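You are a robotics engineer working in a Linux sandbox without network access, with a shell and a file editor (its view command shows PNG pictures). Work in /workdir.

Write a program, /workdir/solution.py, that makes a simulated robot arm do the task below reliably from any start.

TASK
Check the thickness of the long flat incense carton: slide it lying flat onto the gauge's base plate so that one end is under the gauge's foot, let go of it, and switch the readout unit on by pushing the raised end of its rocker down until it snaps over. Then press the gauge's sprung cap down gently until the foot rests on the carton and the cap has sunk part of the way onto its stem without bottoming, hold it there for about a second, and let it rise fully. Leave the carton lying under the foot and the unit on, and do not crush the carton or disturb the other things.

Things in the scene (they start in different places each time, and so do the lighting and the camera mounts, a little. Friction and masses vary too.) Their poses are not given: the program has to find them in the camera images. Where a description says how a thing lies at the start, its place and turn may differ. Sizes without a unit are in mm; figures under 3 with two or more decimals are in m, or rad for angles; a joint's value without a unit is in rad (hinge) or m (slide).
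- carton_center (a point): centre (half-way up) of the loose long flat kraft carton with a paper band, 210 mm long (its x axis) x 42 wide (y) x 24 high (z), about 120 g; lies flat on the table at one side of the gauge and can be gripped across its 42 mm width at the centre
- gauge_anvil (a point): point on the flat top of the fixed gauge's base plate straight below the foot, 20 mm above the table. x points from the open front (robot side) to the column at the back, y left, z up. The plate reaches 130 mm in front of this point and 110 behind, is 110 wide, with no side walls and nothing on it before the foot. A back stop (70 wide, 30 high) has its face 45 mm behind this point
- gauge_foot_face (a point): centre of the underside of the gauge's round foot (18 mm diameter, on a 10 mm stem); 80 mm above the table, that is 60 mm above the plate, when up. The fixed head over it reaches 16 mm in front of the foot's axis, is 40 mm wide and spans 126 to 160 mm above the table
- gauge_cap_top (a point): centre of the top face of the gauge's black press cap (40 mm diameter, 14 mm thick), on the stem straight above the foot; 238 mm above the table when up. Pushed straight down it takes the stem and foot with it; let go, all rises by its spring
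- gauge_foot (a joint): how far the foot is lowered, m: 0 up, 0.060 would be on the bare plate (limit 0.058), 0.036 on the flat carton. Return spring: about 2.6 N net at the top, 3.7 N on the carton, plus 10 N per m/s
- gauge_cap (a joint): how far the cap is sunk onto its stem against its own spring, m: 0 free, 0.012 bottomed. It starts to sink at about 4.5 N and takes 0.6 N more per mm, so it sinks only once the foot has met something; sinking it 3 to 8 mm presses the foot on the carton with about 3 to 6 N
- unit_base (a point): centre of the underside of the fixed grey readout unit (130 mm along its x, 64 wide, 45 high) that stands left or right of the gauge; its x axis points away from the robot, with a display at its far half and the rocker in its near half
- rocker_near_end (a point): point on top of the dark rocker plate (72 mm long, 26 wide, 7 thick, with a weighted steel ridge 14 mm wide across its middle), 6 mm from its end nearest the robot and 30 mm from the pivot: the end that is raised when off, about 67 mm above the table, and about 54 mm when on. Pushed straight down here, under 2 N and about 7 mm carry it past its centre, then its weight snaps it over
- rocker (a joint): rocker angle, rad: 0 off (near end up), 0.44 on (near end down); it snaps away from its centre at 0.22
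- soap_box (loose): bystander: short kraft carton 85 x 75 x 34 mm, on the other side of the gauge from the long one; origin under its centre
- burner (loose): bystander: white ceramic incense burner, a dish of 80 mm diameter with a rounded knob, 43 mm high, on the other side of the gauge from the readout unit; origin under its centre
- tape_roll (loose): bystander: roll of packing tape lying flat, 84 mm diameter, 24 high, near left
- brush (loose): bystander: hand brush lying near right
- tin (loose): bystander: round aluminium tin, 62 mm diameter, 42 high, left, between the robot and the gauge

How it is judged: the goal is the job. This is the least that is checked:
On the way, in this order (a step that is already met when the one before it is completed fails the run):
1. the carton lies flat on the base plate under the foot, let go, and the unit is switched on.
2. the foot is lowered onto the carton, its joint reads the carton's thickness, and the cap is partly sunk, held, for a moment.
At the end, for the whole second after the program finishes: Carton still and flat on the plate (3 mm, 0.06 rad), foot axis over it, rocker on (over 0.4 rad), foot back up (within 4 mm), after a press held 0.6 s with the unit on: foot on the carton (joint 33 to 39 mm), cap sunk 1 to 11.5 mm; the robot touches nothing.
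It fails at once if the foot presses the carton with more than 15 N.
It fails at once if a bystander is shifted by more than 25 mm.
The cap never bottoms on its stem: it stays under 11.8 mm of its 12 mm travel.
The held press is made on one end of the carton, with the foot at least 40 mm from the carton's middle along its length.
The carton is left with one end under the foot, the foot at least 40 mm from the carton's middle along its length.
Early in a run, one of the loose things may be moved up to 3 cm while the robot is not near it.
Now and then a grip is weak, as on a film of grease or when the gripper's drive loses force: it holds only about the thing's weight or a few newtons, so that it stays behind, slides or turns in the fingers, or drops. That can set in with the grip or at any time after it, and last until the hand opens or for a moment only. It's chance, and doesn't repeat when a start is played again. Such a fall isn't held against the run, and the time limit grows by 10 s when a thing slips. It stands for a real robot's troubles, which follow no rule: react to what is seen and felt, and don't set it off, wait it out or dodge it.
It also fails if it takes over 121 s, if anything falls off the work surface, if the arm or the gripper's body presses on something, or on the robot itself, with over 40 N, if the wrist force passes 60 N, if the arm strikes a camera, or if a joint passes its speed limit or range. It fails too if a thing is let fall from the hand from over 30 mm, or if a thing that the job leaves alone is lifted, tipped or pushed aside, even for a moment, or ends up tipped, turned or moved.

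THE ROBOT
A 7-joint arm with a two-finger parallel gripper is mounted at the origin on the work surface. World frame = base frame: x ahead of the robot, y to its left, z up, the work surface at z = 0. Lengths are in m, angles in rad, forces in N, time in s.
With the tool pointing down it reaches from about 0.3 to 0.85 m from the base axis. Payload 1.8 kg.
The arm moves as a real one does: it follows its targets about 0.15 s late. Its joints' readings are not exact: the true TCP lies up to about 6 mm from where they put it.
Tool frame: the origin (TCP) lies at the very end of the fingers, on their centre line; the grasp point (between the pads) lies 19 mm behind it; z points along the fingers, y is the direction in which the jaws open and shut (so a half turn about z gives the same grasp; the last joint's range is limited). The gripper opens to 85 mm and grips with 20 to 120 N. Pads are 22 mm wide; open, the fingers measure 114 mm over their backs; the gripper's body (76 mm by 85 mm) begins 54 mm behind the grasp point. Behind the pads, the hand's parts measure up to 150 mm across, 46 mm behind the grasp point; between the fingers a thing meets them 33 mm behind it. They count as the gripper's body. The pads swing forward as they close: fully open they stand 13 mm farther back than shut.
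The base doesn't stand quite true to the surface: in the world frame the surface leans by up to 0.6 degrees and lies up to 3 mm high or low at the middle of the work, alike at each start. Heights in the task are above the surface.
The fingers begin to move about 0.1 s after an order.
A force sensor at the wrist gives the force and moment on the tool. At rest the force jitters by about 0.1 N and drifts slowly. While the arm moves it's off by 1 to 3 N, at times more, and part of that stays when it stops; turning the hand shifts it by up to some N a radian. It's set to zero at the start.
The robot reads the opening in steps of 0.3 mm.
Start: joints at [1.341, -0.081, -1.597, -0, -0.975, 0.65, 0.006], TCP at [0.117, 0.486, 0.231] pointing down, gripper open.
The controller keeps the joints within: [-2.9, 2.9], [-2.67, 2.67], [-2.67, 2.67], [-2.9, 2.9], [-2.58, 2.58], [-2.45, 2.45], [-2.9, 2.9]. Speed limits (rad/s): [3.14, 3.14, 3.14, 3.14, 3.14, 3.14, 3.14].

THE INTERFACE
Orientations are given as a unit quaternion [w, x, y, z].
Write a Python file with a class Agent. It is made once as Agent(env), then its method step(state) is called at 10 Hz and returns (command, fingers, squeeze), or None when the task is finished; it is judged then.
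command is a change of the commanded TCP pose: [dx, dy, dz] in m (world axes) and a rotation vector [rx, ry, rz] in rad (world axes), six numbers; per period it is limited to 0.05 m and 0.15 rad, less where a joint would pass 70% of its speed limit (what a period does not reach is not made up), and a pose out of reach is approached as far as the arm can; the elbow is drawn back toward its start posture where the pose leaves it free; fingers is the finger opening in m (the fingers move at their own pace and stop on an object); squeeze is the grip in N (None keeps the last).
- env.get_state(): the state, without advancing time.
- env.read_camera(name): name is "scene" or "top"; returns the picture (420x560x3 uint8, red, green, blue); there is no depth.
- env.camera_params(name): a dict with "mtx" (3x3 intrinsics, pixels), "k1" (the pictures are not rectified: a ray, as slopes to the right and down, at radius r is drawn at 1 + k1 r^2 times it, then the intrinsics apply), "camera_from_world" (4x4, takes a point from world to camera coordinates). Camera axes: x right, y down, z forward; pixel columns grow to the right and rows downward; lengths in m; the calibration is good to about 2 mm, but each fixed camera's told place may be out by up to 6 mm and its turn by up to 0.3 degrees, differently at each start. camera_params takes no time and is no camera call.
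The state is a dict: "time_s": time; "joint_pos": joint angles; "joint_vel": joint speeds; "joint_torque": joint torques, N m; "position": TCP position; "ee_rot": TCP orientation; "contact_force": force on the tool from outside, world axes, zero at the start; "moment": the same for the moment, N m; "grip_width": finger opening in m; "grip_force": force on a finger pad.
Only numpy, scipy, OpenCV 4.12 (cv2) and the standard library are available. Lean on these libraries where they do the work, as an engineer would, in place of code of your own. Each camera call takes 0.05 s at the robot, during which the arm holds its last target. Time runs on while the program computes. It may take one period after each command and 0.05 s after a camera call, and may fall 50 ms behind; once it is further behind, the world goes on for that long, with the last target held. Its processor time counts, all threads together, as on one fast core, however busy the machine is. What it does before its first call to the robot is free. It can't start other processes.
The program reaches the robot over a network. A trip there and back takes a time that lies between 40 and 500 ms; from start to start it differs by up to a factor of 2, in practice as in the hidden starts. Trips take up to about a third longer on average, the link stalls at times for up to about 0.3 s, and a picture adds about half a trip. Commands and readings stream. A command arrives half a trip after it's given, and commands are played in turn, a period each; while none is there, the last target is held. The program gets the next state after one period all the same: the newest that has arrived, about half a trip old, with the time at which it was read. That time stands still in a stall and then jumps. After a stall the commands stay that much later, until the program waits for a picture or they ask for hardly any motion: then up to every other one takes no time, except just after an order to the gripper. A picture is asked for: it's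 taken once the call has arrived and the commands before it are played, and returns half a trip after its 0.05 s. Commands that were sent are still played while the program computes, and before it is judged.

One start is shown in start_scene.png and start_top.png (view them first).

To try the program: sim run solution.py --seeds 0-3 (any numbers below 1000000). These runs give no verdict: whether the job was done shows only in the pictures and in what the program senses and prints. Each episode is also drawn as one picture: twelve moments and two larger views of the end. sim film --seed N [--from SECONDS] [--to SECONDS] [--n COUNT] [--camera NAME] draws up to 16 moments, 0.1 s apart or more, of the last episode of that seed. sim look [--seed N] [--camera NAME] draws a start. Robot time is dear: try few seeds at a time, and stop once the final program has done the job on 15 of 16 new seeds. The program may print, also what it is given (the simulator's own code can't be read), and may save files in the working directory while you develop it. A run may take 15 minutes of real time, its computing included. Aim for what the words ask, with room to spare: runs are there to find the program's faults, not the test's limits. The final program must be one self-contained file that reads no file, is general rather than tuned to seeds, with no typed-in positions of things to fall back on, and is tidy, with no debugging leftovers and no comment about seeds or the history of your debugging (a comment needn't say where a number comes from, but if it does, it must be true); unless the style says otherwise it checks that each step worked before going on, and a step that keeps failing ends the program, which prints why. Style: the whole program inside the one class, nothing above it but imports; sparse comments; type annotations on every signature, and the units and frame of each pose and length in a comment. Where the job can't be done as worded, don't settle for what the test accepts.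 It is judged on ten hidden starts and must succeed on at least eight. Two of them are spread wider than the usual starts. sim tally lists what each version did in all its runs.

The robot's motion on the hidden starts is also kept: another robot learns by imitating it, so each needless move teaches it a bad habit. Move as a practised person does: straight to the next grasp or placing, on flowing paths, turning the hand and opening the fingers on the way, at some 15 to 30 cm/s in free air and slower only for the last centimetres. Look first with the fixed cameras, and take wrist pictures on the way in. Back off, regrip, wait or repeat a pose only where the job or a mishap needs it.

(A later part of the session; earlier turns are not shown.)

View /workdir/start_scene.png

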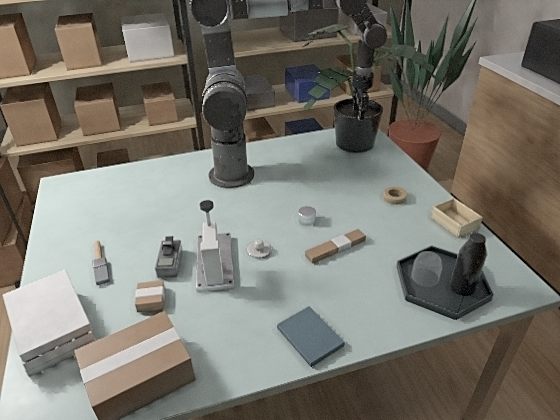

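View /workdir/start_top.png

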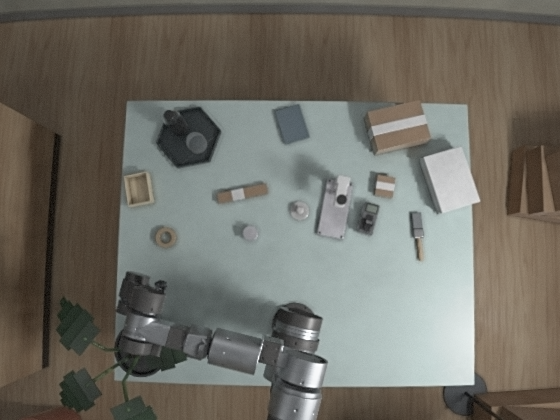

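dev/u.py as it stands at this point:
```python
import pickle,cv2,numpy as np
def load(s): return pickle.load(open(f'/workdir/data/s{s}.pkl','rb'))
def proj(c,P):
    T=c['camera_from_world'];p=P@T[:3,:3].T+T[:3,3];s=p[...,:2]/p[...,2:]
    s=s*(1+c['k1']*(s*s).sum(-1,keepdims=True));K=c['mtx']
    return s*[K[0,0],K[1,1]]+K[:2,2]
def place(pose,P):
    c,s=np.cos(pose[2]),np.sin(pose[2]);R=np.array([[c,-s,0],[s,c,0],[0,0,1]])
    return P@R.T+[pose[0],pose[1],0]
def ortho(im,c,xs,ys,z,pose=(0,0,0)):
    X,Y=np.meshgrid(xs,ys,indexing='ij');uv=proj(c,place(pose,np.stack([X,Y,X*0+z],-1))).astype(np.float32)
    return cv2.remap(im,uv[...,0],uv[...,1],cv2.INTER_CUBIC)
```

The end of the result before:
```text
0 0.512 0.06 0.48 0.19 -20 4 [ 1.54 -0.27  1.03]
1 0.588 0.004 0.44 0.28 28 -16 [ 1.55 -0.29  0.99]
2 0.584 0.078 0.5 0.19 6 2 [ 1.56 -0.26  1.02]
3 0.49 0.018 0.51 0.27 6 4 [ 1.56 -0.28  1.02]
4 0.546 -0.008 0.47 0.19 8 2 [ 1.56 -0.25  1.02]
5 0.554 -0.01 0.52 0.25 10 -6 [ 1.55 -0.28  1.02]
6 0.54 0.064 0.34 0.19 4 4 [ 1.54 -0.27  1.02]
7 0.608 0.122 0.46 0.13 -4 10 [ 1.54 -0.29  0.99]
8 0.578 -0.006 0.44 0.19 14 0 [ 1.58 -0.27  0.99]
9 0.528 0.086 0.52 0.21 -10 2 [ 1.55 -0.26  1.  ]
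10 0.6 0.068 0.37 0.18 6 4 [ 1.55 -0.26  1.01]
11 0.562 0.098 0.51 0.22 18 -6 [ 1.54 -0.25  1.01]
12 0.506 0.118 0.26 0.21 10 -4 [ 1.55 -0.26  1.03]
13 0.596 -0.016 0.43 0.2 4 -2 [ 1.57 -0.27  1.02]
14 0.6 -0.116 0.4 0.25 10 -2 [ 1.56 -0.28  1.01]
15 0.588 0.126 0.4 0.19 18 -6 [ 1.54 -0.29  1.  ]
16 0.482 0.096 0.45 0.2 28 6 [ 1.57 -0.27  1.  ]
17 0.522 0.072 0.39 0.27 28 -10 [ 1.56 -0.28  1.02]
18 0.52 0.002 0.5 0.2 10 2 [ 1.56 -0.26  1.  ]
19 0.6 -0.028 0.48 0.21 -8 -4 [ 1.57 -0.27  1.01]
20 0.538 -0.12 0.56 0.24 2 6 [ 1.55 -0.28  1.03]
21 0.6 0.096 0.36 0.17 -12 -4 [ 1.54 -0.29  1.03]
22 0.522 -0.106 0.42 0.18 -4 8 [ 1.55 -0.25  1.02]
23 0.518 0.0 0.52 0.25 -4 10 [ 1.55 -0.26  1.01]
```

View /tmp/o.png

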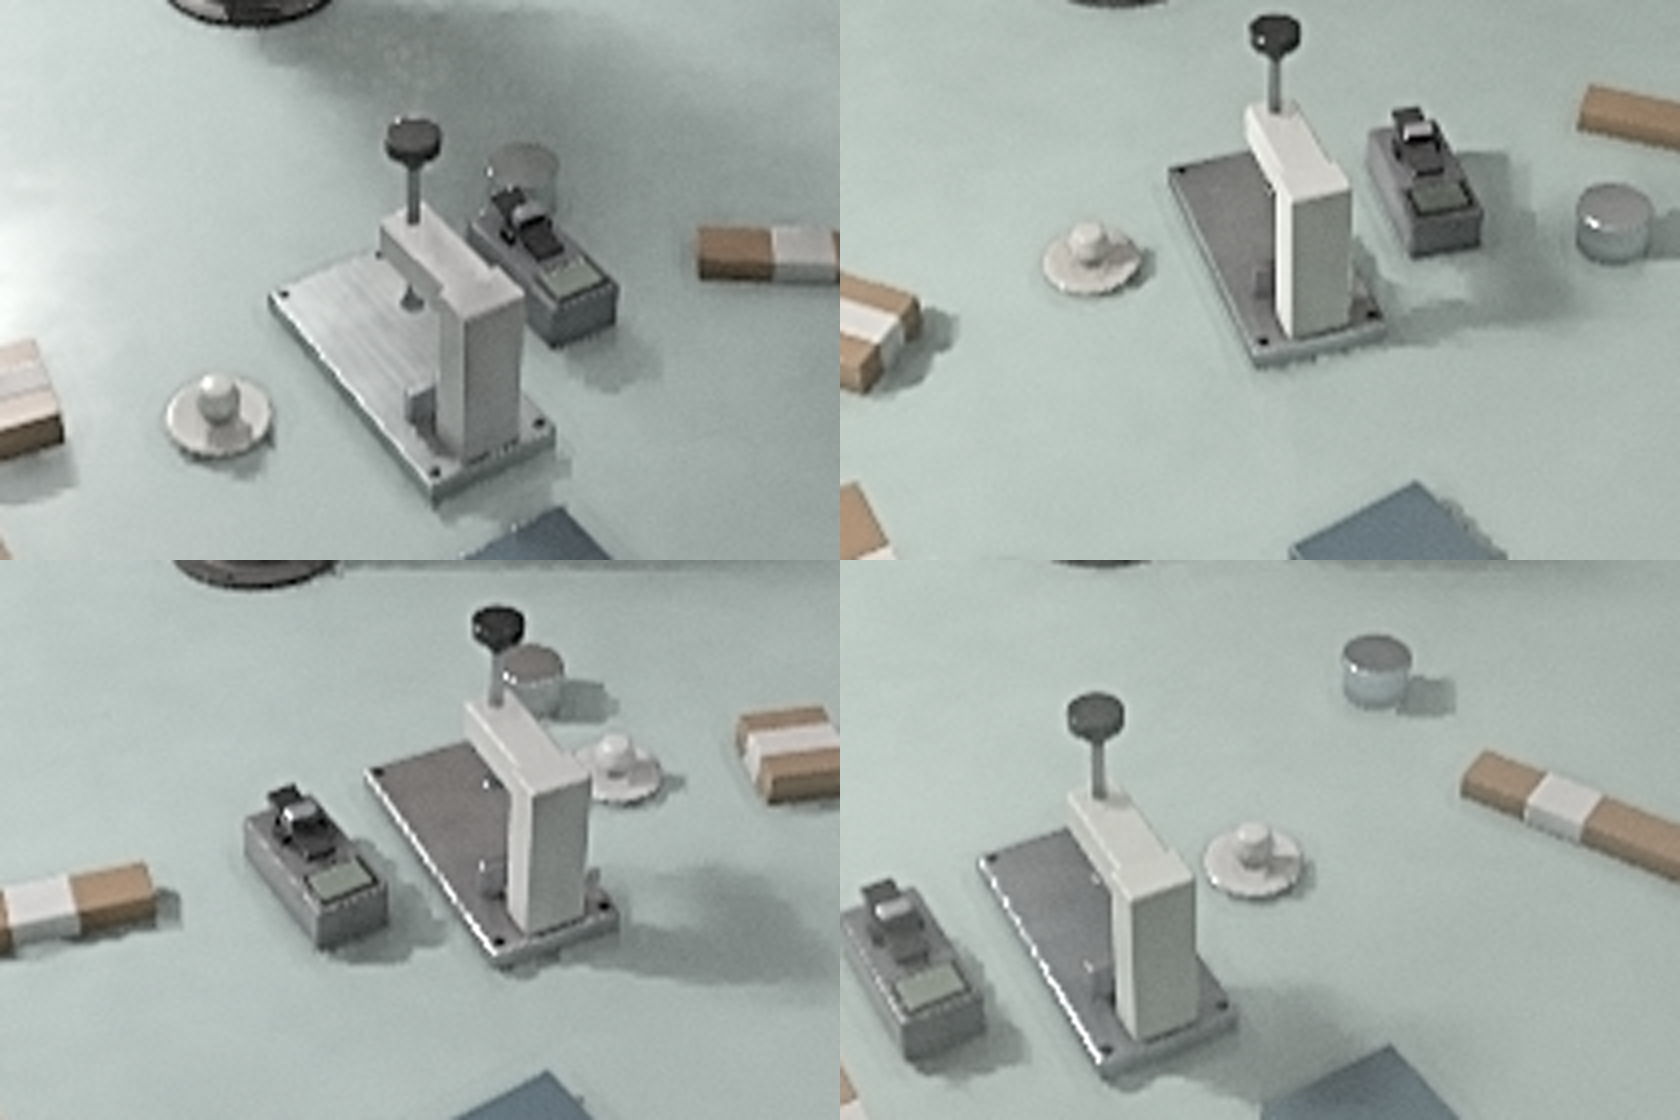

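```bash
cd /workdir/dev; cat > b.py <<'E'
from u import *
from scipy.optimize import minimize
def rect(x0,x1,y0,y1,z,step=.006):
    C=np.array([[x0,y0,z],[x1,y0,z],[x1,y1,z],[x0,y1,z]]);o=[]
    for a,b in zip(C,np.roll(C,-1,0)):
        n=max(2,int(np.linalg.norm(b-a)/step));t=(np.arange(n)+.5)/n
        o.append((a+t[:,None]*(b-a),np.tile((b-a)/np.linalg.norm(b-a),(n,1))))
    return o
def circ(x,y,z,r,n=16):
    a=np.arange(n)*2*np.pi/n
    return [(np.c_[x+r*np.cos(a),y+r*np.sin(a),z+0*a],np.c_[-np.sin(a),np.cos(a),0*a])]
def grads(im,s=.8):
    g=cv2.GaussianBlur(np.log(im.astype(np.float32)+15),(0,0),s)
    return cv2.Sobel(g,-1,1,0,ksize=1)/2,cv2.Sobel(g,-1,0,1,ksize=1)/2
def score(G,c,E,poses):
    P=np.vstack([e[0] for e in E]);T=np.vstack([e[1] for e in E]);n=np.array([len(e[0]) for e in E])
    uv=np.array([proj(c,place(p,P)) for p in poses]);t=np.array([proj(c,place(p,P+T*.001)) for p in poses])-uv
    t/=np.linalg.norm(t,axis=-1,keepdims=True);uv=uv.astype(np.float32)
    gx,gy=[cv2.remap(g,uv[...,0],uv[...,1],cv2.INTER_CUBIC) for g in G]
    d=gx*t[...,1:]-gy*t[...,:1]
    m=np.add.reduceat(d,np.r_[0,np.cumsum(n)[:-1]],1)/n[:,None]
    return np.sqrt(np.linalg.norm(m,axis=-1))@n/n.sum()
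def fit(G,c,E,p,span):
    for k in range(5):
        N=9 if k==0 else 5
        g=np.stack(np.meshgrid(*[np.linspace(-s,s,N) for s in span]),-1).reshape(-1,3)+p
        sc=score(G,c,E,g);p=g[sc.argmax()];span=np.array(span)*(.25 if k==0 else .5)
    return p,sc.max()
if __name__=='__main__':
  xs=np.arange(.35,.85,.002);ys=np.arange(-.3,.3,.002)
  GE=rect(-.13,.11,-.055,.055,.02)+circ(0,0,.236,.02,32)
  UE=rect(-.065,.065,-.032,.032,.045)
  res={}
  for s in range(24):
    d=load(s);r=[]
    for n in ('top','scene'):
        g=np.log(ortho(d[n],d[n+'_p'],xs,ys,.234).astype(np.float32).mean(-1)+10)
        r.append(cv2.GaussianBlur(g,(0,0),14)-cv2.GaussianBlur(g,(0,0),5))
    m=r[0]+np.minimum(cv2.dilate(r[1],np.ones((25,25))),r[0])
    i,j=np.unravel_index(m.argmax(),m.shape)
    G=grads(d['top']);c=d['top_p']
    g=np.array([[xs[i],ys[j],a] for a in np.arange(-.7,.7,.02)]);p=g[score(G,c,GE,g).argmax()]
    p,sc=fit(G,c,GE,p,[.005,.005,.04])
    # unit
    best=[]
    X=np.arange(-.25,.2,.003);Y=np.arange(-.3,.3,.003)
    g=np.log(ortho(d['top'],c,X,Y,.045,p).astype(np.float32).mean(-1)+10)
    m=cv2.blur(g,(20,42))-cv2.blur(g,(34,56))*.7; m[:,np.abs(Y)<.09]=9
    i,j=np.unravel_index(m.argmin(),m.shape);q=place(p,np.array([X[i],Y[j],0]));q[2]=p[2]
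    q,su=fit(G,c,UE,q,[.012,.012,.25])
    print(s,p.round(3),sc.round(2),X[i].round(3),Y[j].round(3),(q[2]-p[2]).round(2),su.round(2))
    res[s]=(p,q)
  pickle.dump(res,open('poses.pkl','wb'))
  out=[]
  for k,z in ((0,.02),(0,.16),(1,.045),(1,.06)):
    X=np.arange(.15,-.15,-.0004);Y=np.arange(.08,-.08,-.0004)
    a=np.mean([ortho(load(s)['top'],load(s)['top_p'],X,Y,z,res[s][k]) for s in res],0)
    a=np.clip(a*1.4,0,255).astype(np.uint8)[...,::-1].copy()
    for v in range(0,750,25): a[v,:8 if (v-375)%125 else 30]=(0,0,255)
    for v in range(0,400,25): a[:8 if (v-200)%125 else 30,v]=(0,0,255)
    out.append(a)
  cv2.imwrite('/tmp/o.png',np.hstack(out))
E
python b.py
```

View /tmp/o.png

```text
0 [ 0.513  0.058 -0.299] 0.43 -0.034 0.147 0.07 0.48
1 [0.586 0.007 0.268] 0.37 -0.031 0.138 -0.02 0.44
2 [ 0.581  0.081 -0.237] 0.38 -0.037 0.144 -0.13 0.46
3 [0.489 0.015 0.056] 0.4 -0.025 0.147 -0.1 0.5
4 [ 0.547 -0.01  -0.255] 0.46 -0.025 0.147 -0.07 0.5
5 [ 0.55  -0.014 -0.136] 0.39 -0.04 -0.129 -0.11 0.42
6 [ 0.541  0.062 -0.073] 0.37 0.197 0.297 -0.31 0.33
7 [ 0.61   0.12  -0.156] 0.43 -0.025 0.144 0.08 0.45
8 [ 0.58  -0.008  0.177] 0.46 -0.028 -0.129 -0.06 0.41
9 [0.527 0.082 0.164] 0.39 -0.022 -0.132 0.09 0.41
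10 [ 0.601  0.066 -0.216] 0.43 -0.037 0.147 0.07 0.42
11 [ 0.558  0.097 -0.274] 0.47 0.107 0.297 -0.2 0.35
12 [ 0.506  0.118 -0.19 ] 0.4 0.179 0.297 -0.1 0.35
13 [ 0.594 -0.02  -0.138] 0.34 -0.016 0.153 -0.1 0.38
14 [ 0.599 -0.12   0.223] 0.37 -0.022 -0.117 0.07 0.38
15 [ 0.591  0.125 -0.259] 0.35 0.113 0.276 -0.05 0.33
16 [ 0.482  0.097 -0.606] 0.31 -0.109 0.099 0.37 0.37
17 [ 0.522  0.071 -0.081] 0.36 -0.061 -0.135 0.04 0.4
18 [ 0.519  0.002 -0.244] 0.42 -0.019 -0.135 0.0 0.42
19 [ 0.602 -0.03  -0.258] 0.42 -0.043 -0.132 0.0 0.42
20 [ 0.539 -0.123  0.016] 0.42 -0.04 -0.12 0.09 0.38
21 [ 0.601  0.094 -0.251] 0.43 0.089 0.297 -0.09 0.29
22 [ 0.525 -0.107  0.085] 0.4 -0.037 -0.132 0.08 0.45
23 [ 0.519 -0.002 -0.239] 0.43 -0.046 0.15 -0.07 0.35
```

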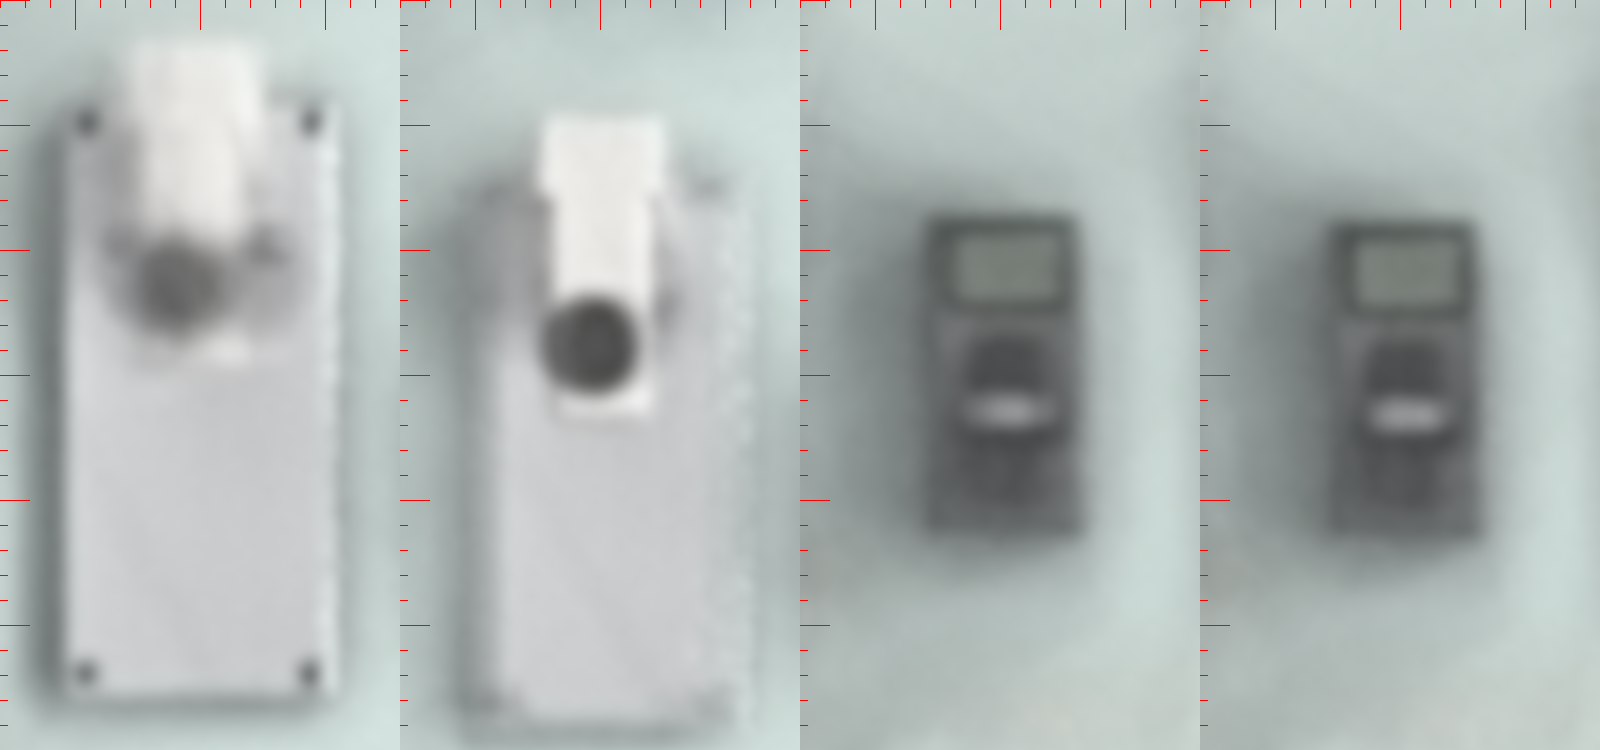

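```bash
cd /workdir/dev; cat > vis.py <<'E'
import cv2
import numpy as np
from scipy.spatial.transform import Rotation as Rot

class Vis:
    @staticmethod
    def box(x, y, z):
        return np.array([[a, b, c] for a in x for b in y for c in z], float)

    @staticmethod
    def drum(x, y, radius, z, n=12):
        a = np.arange(n) * 2 * np.pi / n
        return np.array([[x + radius * np.cos(t), y + radius * np.sin(t), h] for t in a for h in z])

    def gauge_parts(self):
        parts = [(self.drum(0, 0, .0204, (.224, .238)), 'dark', 2.),
                 (self.box((-.016, .104), (-.02, .02), (.126, .16)), 'hide', 0),
                 (self.box((.07, .104), (-.025, .025), (.02, .16)), 'any', 1.)]
        parts += [(self.drum(x, y, .005, (.021,), 6), 'dark', 4.) for x in (-.12, .1) for y in (-.045, .045)]
        return parts + [(self.box((-.13, .11), (-.055, .055), (.02,)), 'any', .7)]

    def unit_parts(self):
        return [(self.box((-.023, -.009), (-.013, .013), (.068,)), 'light', 1.),
                (self.box((.028, .057), (-.022, .022), (.046,)), 'light', 2.),
                (self.box((-.065, .065), (-.032, .032), (0, .045)), 'dark', 1.)]

    def carton_parts(self, z=0.):
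        return [(self.box((-.105, .105), (-.021, .021), (z, z + .024)), 'kraft', 1.)]

    @staticmethod
    def place(pose, points):
        pose = np.asarray(pose)[..., None, :]
        c, s = np.cos(pose[..., 2]), np.sin(pose[..., 2])
        x, y, z = points.T
        return np.stack([pose[..., 0] + c * x - s * y, pose[..., 1] + s * x + c * y, z + 0 * c], -1)

    @staticmethod
    def project(view, points):
        T, K = view['camera_from_world'], view['mtx']
        p = points @ T[:3, :3].T + T[:3, 3]
        u, v = p[..., 0] / p[..., 2], p[..., 1] / p[..., 2]
        k = 1 + view['k1'] * (u * u + v * v)
        return np.stack([u * k * K[0, 0] + K[0, 2], v * k * K[1, 1] + K[1, 2]], -1).astype(np.float32)

    def make_view(self, rgb, params):
        log = np.log(rgb.astype(np.float32) + 15)
        view = dict(params, rgb=rgb, light=log.mean(2), kraft=2 * (log[..., 0] - log[..., 1]) + .5*(log[..., 1] - log[..., 2]))
        for key in ('light', 'kraft'):
            view[key + '_slope'] = np.dstack(np.gradient(cv2.GaussianBlur(view[key], (0, 0), .7))[::-1])
        return view

    def outline(self, view, parts, pose):
        edges, covers = [], []
        for corners, shade, weight in parts:
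            uv = self.project(view, self.place(pose, corners))
            hull = cv2.convexHull(uv, returnPoints=False)[:, 0]
            for a, b in zip(hull, np.roll(hull, -1)):
                d = uv[b] - uv[a]
                length = float(np.linalg.norm(d))
                if not weight or length < .3: continue
                n = int(length / 1.5) + 1
                t = (np.arange(n)[:, None] + .5) / n
                seen = [all(cv2.pointPolygonTest(c, p.tolist(), True) < -1 for c in covers) for p in uv[a] + t * d]
                if any(seen):
                    edges.append(((corners[a] + t * (corners[b] - corners[a]))[seen], np.array([-d[1], d[0]]) / length, shade, weight * length * np.mean(seen)))
            covers.append(uv[hull])
        return edges

    def match(self, view, edges, poses):
        total = np.zeros(len(poses))
        for points, inward, shade, weight in edges:
            uv = self.project(view, self.place(poses, points))
            slope = cv2.remap(view['kraft_slope' if shade == 'kraft' else 'light_slope'], uv, None, cv2.INTER_CUBIC) @ inward
            slope = np.tanh(slope / .2).mean(1)
            total += weight * (np.abs(slope) if shade == 'any' else -slope if shade == 'dark' else slope)
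        return total / sum(e[3] for e in edges)

    def fit(self, view, parts, pose, span):
        pose = np.asarray(pose, float); span = np.array(span, float); step = np.array([.003, .003, .04])
        for k in range(4):
            if k < 2: edges = self.outline(view, parts, pose)
            axes = [np.arange(-int(s / d), int(s / d) + 1) * d for s, d in zip(span * 1.001, step)]
            poses = pose + np.stack(np.meshgrid(*axes), -1).reshape(-1, 3)
            score = self.match(view, edges, poses)
            pose = poses[score.argmax()]
            span, step = step * (span > 0), step / 2
        return pose, score.max()

    def plan_view(self, view, key, z):
        x, y = np.meshgrid(np.arange(.2, .95, .004), np.arange(-.65, .65, .004), indexing='ij')
        grid = np.dstack([x, y, np.full_like(x, z)])
        return grid, cv2.remap(view[key], self.project(view, grid), None, cv2.INTER_LINEAR)

    @staticmethod
    def bar_response(image, length, width, yaw):
        x, y = np.mgrid[-34:35, -34:35] * .004
        u, v = np.abs(x * np.cos(yaw) + y * np.sin(yaw)), np.abs(y * np.cos(yaw) - x * np.sin(yaw))
        d = np.maximum(u - length / 2, v - width / 2)
        inside, rim = d < 0, (d > .004) & (d < .024)
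        return cv2.filter2D(image, -1, (inside / inside.sum() - rim / rim.sum()).astype(np.float32))

    def find_gauge(self, top, scene):
        spots = []
        for view in (top, scene):
            grid, light = self.plan_view(view, 'light', .234)
            spots.append(cv2.GaussianBlur(light, (0, 0), 7) - cv2.GaussianBlur(light, (0, 0), 2.5))
        spot = spots[0] + np.minimum(spots[0], cv2.dilate(spots[1], np.ones((19, 11))))
        fits = []
        for _ in range(3):
            i, j = np.unravel_index(spot.argmax(), spot.shape)
            cv2.circle(spot, (int(j), int(i)), 10, 0, -1)
            x, y, _ = grid[i, j]
            fits += [self.fit(top, self.gauge_parts(), (x, y, yaw), (.003, .003, .2)) for yaw in (-.4, 0, .4)]
        self.dbg = sorted(round(f[1], 2) for f in fits)
        pose, _ = max(fits, key=lambda f: f[1])
        return self.fit(top, self.gauge_parts(), pose, (.003, .003, .04))

    def find_unit(self, top, gauge):
        grid, light = self.plan_view(top, 'light', .04)
        dark = -self.bar_response(light, .13, .064, gauge[2])
        away = np.linalg.norm(grid[..., :2] - gauge[:2], axis=2)
        dark[(away < .08) | (away > .3)] = 0
        fits = []
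        for _ in range(3):
            i, j = np.unravel_index(dark.argmax(), dark.shape)
            cv2.circle(dark, (int(j), int(i)), 15, 0, -1)
            fits.append(self.fit(top, self.unit_parts(), (*grid[i, j, :2], gauge[2]), (.012, .012, .36)))
        self.dbg = sorted(round(f[1], 2) for f in fits)
        return max(fits, key=lambda f: f[1])

    def find_carton(self, top):
        grid, kraft = self.plan_view(top, 'kraft', .02)
        kraft = np.clip(kraft, 0, .4)
        yaws = np.arange(18) * np.pi / 18
        bars = np.array([self.bar_response(kraft, .21, .042, yaw) for yaw in yaws])
        best = bars.max(0)
        fits = []
        for _ in range(3):
            i, j = np.unravel_index(best.argmax(), best.shape)
            cv2.circle(best, (int(j), int(i)), 15, 0, -1)
            fits.append(self.fit(top, self.carton_parts(), (*grid[i, j, :2], yaws[bars[:, i, j].argmax()]), (.012, .012, .12)))
        self.dbg = [round(f[1], 2) for f in fits]
        return max(fits, key=lambda f: f[1])
E
cat > c.py <<'E'
from u import *
from vis import Vis
import time
np.set_printoptions(precision=3,suppress=True,legacy='1.25')
cv2.setNumThreads(1)
V=Vis();res={}
def draw(view,parts,pose,im,k):
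    for e in V.outline(view,parts,pose):
        for p in V.project(view,V.place(pose,e[0])): cv2.circle(im,tuple(((p+.5)*k-.5).round().astype(int).tolist()),1,(0,0,255),-1)
for s in range(24):
    d=load(s);t0=time.process_time()
    top=V.make_view(d['top'],d['top_p']);sc=V.make_view(d['scene'],d['scene_p'])
    g,a=V.find_gauge(top,sc);dg=V.dbg[-4:];t1=time.process_time()
    u,b=V.find_unit(top,g);du=V.dbg;t2=time.process_time()
    c,e=V.find_carton(top);dc=V.dbg;t3=time.process_time()
    o=[V.fit(sc,P,p,(.04,.025,.0)) for P,p in ((V.gauge_parts(),g),(V.unit_parts(),u),(V.carton_parts(),c))]
    t4=time.process_time()
    print(s,g,dg,round(u[2]-g[2],2),du,c,dc,np.diff([t0,t1,t2,t3,t4]).round(2))
    print('     ',*[f'{((q[0]-p)*1000)[:2].round(1)} {q[1]:.2f}' for q,p in zip(o,(g,u,c))])
    res[s]=(g,u,c,*[q[0] for q in o])
pickle.dump(res,open('poses.pkl','wb'))
E
python c.py
```

```text
0 [ 0.513  0.059 -0.295] [0.25, 0.28, 0.29, 0.53] 0.06 [0.16, 0.2, 0.43] [ 0.413 -0.309  2.363] [0.22, 0.36, 0.21] [0.99 0.23 0.28 0.16]
      [-18.   3.] 0.60 [-18.    4.1] 0.45 [-21.4  -1.9] 0.28
1 [0.589 0.004 0.265] [0.19, 0.3, 0.47, 0.47] -0.01 [0.14, 0.18, 0.47] [0.56  0.363 1.227] [0.35, 0.21, 0.2] [0.96 0.22 0.28 0.15]
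      [ 11.3 -12.4] 0.61 [ 10.5 -14.2] 0.43 [  9.  -14.3] 0.36
2 [ 0.584  0.076 -0.245] [0.17, 0.3, 0.51, 0.51] -0.11 [0.14, 0.15, 0.4] [ 0.502 -0.246  1.307] [0.35, 0.2, 0.21] [1.02 0.25 0.28 0.17]
      [-8.6  3.8] 0.61 [-8.6  5.3] 0.57 [-10.9   4.9] 0.36
3 [0.491 0.016 0.05 ] [0.2, 0.23, 0.26, 0.5] -0.11 [0.15, 0.17, 0.37] [0.437 0.423 0.943] [0.21, 0.34, 0.21] [1.   0.24 0.3  0.18]
      [4.5 4.5] 0.63 [1.5 1.5] 0.45 [ 7.9 -1.1] 0.33
4 [ 0.547 -0.009 -0.26 ] [0.25, 0.28, 0.31, 0.51] -0.06 [0.1, 0.17, 0.44] [ 0.446 -0.271  2.169] [0.21, 0.36, 0.21] [1.   0.25 0.28 0.18]
      [-3.4  2.2] 0.61 [-4.5  3. ] 0.55 [-6.4 -3.8] 0.31
5 [ 0.553 -0.013 -0.135] [0.21, 0.29, 0.5, 0.5] -0.1 [0.12, 0.15, 0.42] [0.539 0.336 1.705] [0.35, 0.19, 0.19] [1.09 0.25 0.29 0.18]
      [-1.5 -1.1] 0.66 [-3.8 -4.9] 0.53 [-3.8 -5.3] 0.38
6 [ 0.542  0.063 -0.07 ] [0.2, 0.21, 0.29, 0.42] -0.04 [0.16, 0.17, 0.34] [ 0.491 -0.239  0.06 ] [0.3, 0.16, 0.14] [0.93 0.21 0.27 0.15]
      [3.  2.3] 0.56 [2.6 3. ] 0.38 [2.6 3.8] 0.36
7 [ 0.61   0.121 -0.16 ] [0.16, 0.29, 0.52, 0.52] 0.08 [0.16, 0.18, 0.45] [ 0.403 -0.396  2.718] [0.22, 0.36, 0.21] [0.96 0.23 0.28 0.15]
      [-5.6  6.4] 0.56 [-3.4  6.4] 0.51 [-12.8   3.8] 0.32
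8 [ 0.579 -0.008  0.17 ] [0.16, 0.23, 0.55, 0.55] -0.04 [0.17, 0.18, 0.38] [ 0.459 -0.269  1.8  ] [0.34, 0.21, 0.19] [0.95 0.23 0.28 0.16]
      [11.6  0.4] 0.58 [ 9.  -1.1] 0.35 [7.1 0. ] 0.26
9 [0.528 0.084 0.16 ] [0.15, 0.31, 0.52, 0.52] 0.1 [0.14, 0.15, 0.44] [ 0.502 -0.287  1.611] [0.35, 0.23, 0.21] [0.91 0.23 0.28 0.15]
      [-6.7  1.9] 0.67 [-10.9  -0.4] 0.51 [-10.5   0.7] 0.36
10 [ 0.601  0.067 -0.215] [0.22, 0.26, 0.49, 0.49] 0.08 [0.08, 0.14, 0.37] [ 0.595 -0.258  1.93 ] [0.34, 0.19, 0.2] [0.9  0.22 0.28 0.16]
      [5.3 3.8] 0.54 [4.5 3.4] 0.44 [3.8 2.6] 0.24
11 [ 0.562  0.097 -0.28 ] [0.2, 0.32, 0.55, 0.55] -0.1 [0.17, 0.17, 0.46] [ 0.35  -0.425  2.109] [0.37, 0.21, 0.21] [0.95 0.23 0.28 0.16]
      [ 3.8 -4.5] 0.57 [ 2.3 -4.1] 0.56 [-2.2 -7.1] 0.38
12 [ 0.508  0.117 -0.195] [0.23, 0.27, 0.52, 0.52] -0.1 [0.18, 0.18, 0.47] [ 0.494 -0.356  1.995] [0.35, 0.21, 0.2] [0.95 0.23 0.28 0.15]
      [12.4 -8.6] 0.51 [ 8.3 -9. ] 0.55 [ 2.6 -5.3] 0.34
13 [ 0.598 -0.017 -0.145] [0.16, 0.23, 0.42, 0.42] -0.13 [0.12, 0.14, 0.37] [ 0.53  -0.335  1.496] [0.19, 0.18, 0.32] [0.92 0.24 0.28 0.16]
      [-6.4 -1.9] 0.60 [-8.6 -2.3] 0.55 [-10.9  -0.7] 0.35
14 [ 0.602 -0.119  0.215] [0.19, 0.32, 0.45, 0.45] 0.04 [0.12, 0.18, 0.41] [0.558 0.292 0.743] [0.36, 0.21, 0.2] [0.94 0.25 0.3  0.18]
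      [0. 0.] 0.59 [-1.1 -3. ] 0.41 [ 0. -3.] 0.28
15 [ 0.588  0.126 -0.27 ] [0.18, 0.26, 0.44, 0.44] -0.04 [0.18, 0.19, 0.42] [ 0.527 -0.374  2.373] [0.21, 0.19, 0.31] [0.95 0.23 0.27 0.16]
      [ 7.1 -3.8] 0.65 [ 1.9 -1.9] 0.53 [-1.5 -1.1] 0.35
16 [ 0.483  0.093 -0.09 ] [0.19, 0.24, 0.36, 0.47] 0.08 [0.13, 0.17, 0.45] [ 0.537 -0.36   0.514] [0.37, 0.19, 0.19] [1.03 0.22 0.27 0.15]
      [13.1 11.6] 0.60 [ 8.3 10.5] 0.50 [ 3. 15.] 0.36
17 [ 0.522  0.072 -0.08 ] [0.16, 0.21, 0.23, 0.45] 0.03 [0.08, 0.18, 0.35] [ 0.526 -0.281  0.379] [0.19, 0.3, 0.16] [0.94 0.23 0.28 0.15]
      [13.9 -8.3] 0.60 [11.2 -9.4] 0.47 [ 9.7 -9.4] 0.37
18 [ 0.52   0.001 -0.25 ] [0.18, 0.31, 0.52, 0.52] 0.02 [0.09, 0.14, 0.38] [ 0.587 -0.405  0.279] [0.38, 0.19, 0.27] [0.91 0.24 0.3  0.17]
      [10.5 -0.4] 0.58 [ 4.1 -0.8] 0.40 [4.5 1.5] 0.25
19 [ 0.602 -0.029 -0.26 ] [0.15, 0.29, 0.5, 0.5] 0.01 [0.12, 0.17, 0.4] [0.471 0.265 1.895] [0.2, 0.21, 0.31] [0.87 0.23 0.28 0.17]
      [-11.6  -6. ] 0.61 [-14.3  -7.1] 0.52 [-12.   -6.4] 0.38
20 [ 0.539 -0.122  0.015] [0.18, 0.29, 0.3, 0.51] 0.11 [0.16, 0.17, 0.42] [ 0.886 -0.416  1.8  ] [0.2, 0.18, 0.19] [0.92 0.21 0.27 0.15]
      [3.4 6.8] 0.65 [1.5 4.1] 0.48 [-5.6 -2.3] 0.37
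21 [ 0.602  0.095 -0.245] [0.16, 0.28, 0.49, 0.49] -0.09 [0.09, 0.11, 0.36] [0.412 0.253 0.808] [0.2, 0.19, 0.3] [1.01 0.24 0.28 0.16]
      [-10.1  -7.1] 0.57 [-11.6  -7.5] 0.54 [-9.4 -9. ] 0.33
22 [ 0.525 -0.107  0.09 ] [0.24, 0.24, 0.27, 0.47] 0.08 [0.12, 0.17, 0.49] [0.487 0.221 2.483] [0.35, 0.17, 0.16] [0.97 0.24 0.28 0.15]
      [-6.7  7.5] 0.57 [-7.1  5.3] 0.40 [-3.8  4.1] 0.31
23 [ 0.518 -0.002 -0.235] [0.23, 0.29, 0.52, 0.52] -0.1 [0.08, 0.11, 0.33] [ 0.472 -0.307  0.878] [0.37, 0.21, 0.18] [0.94 0.22 0.27 0.16]
      [-0.4  8.6] 0.58 [-3.4 10.5] 0.41 [-3.7  7.1] 0.33
```

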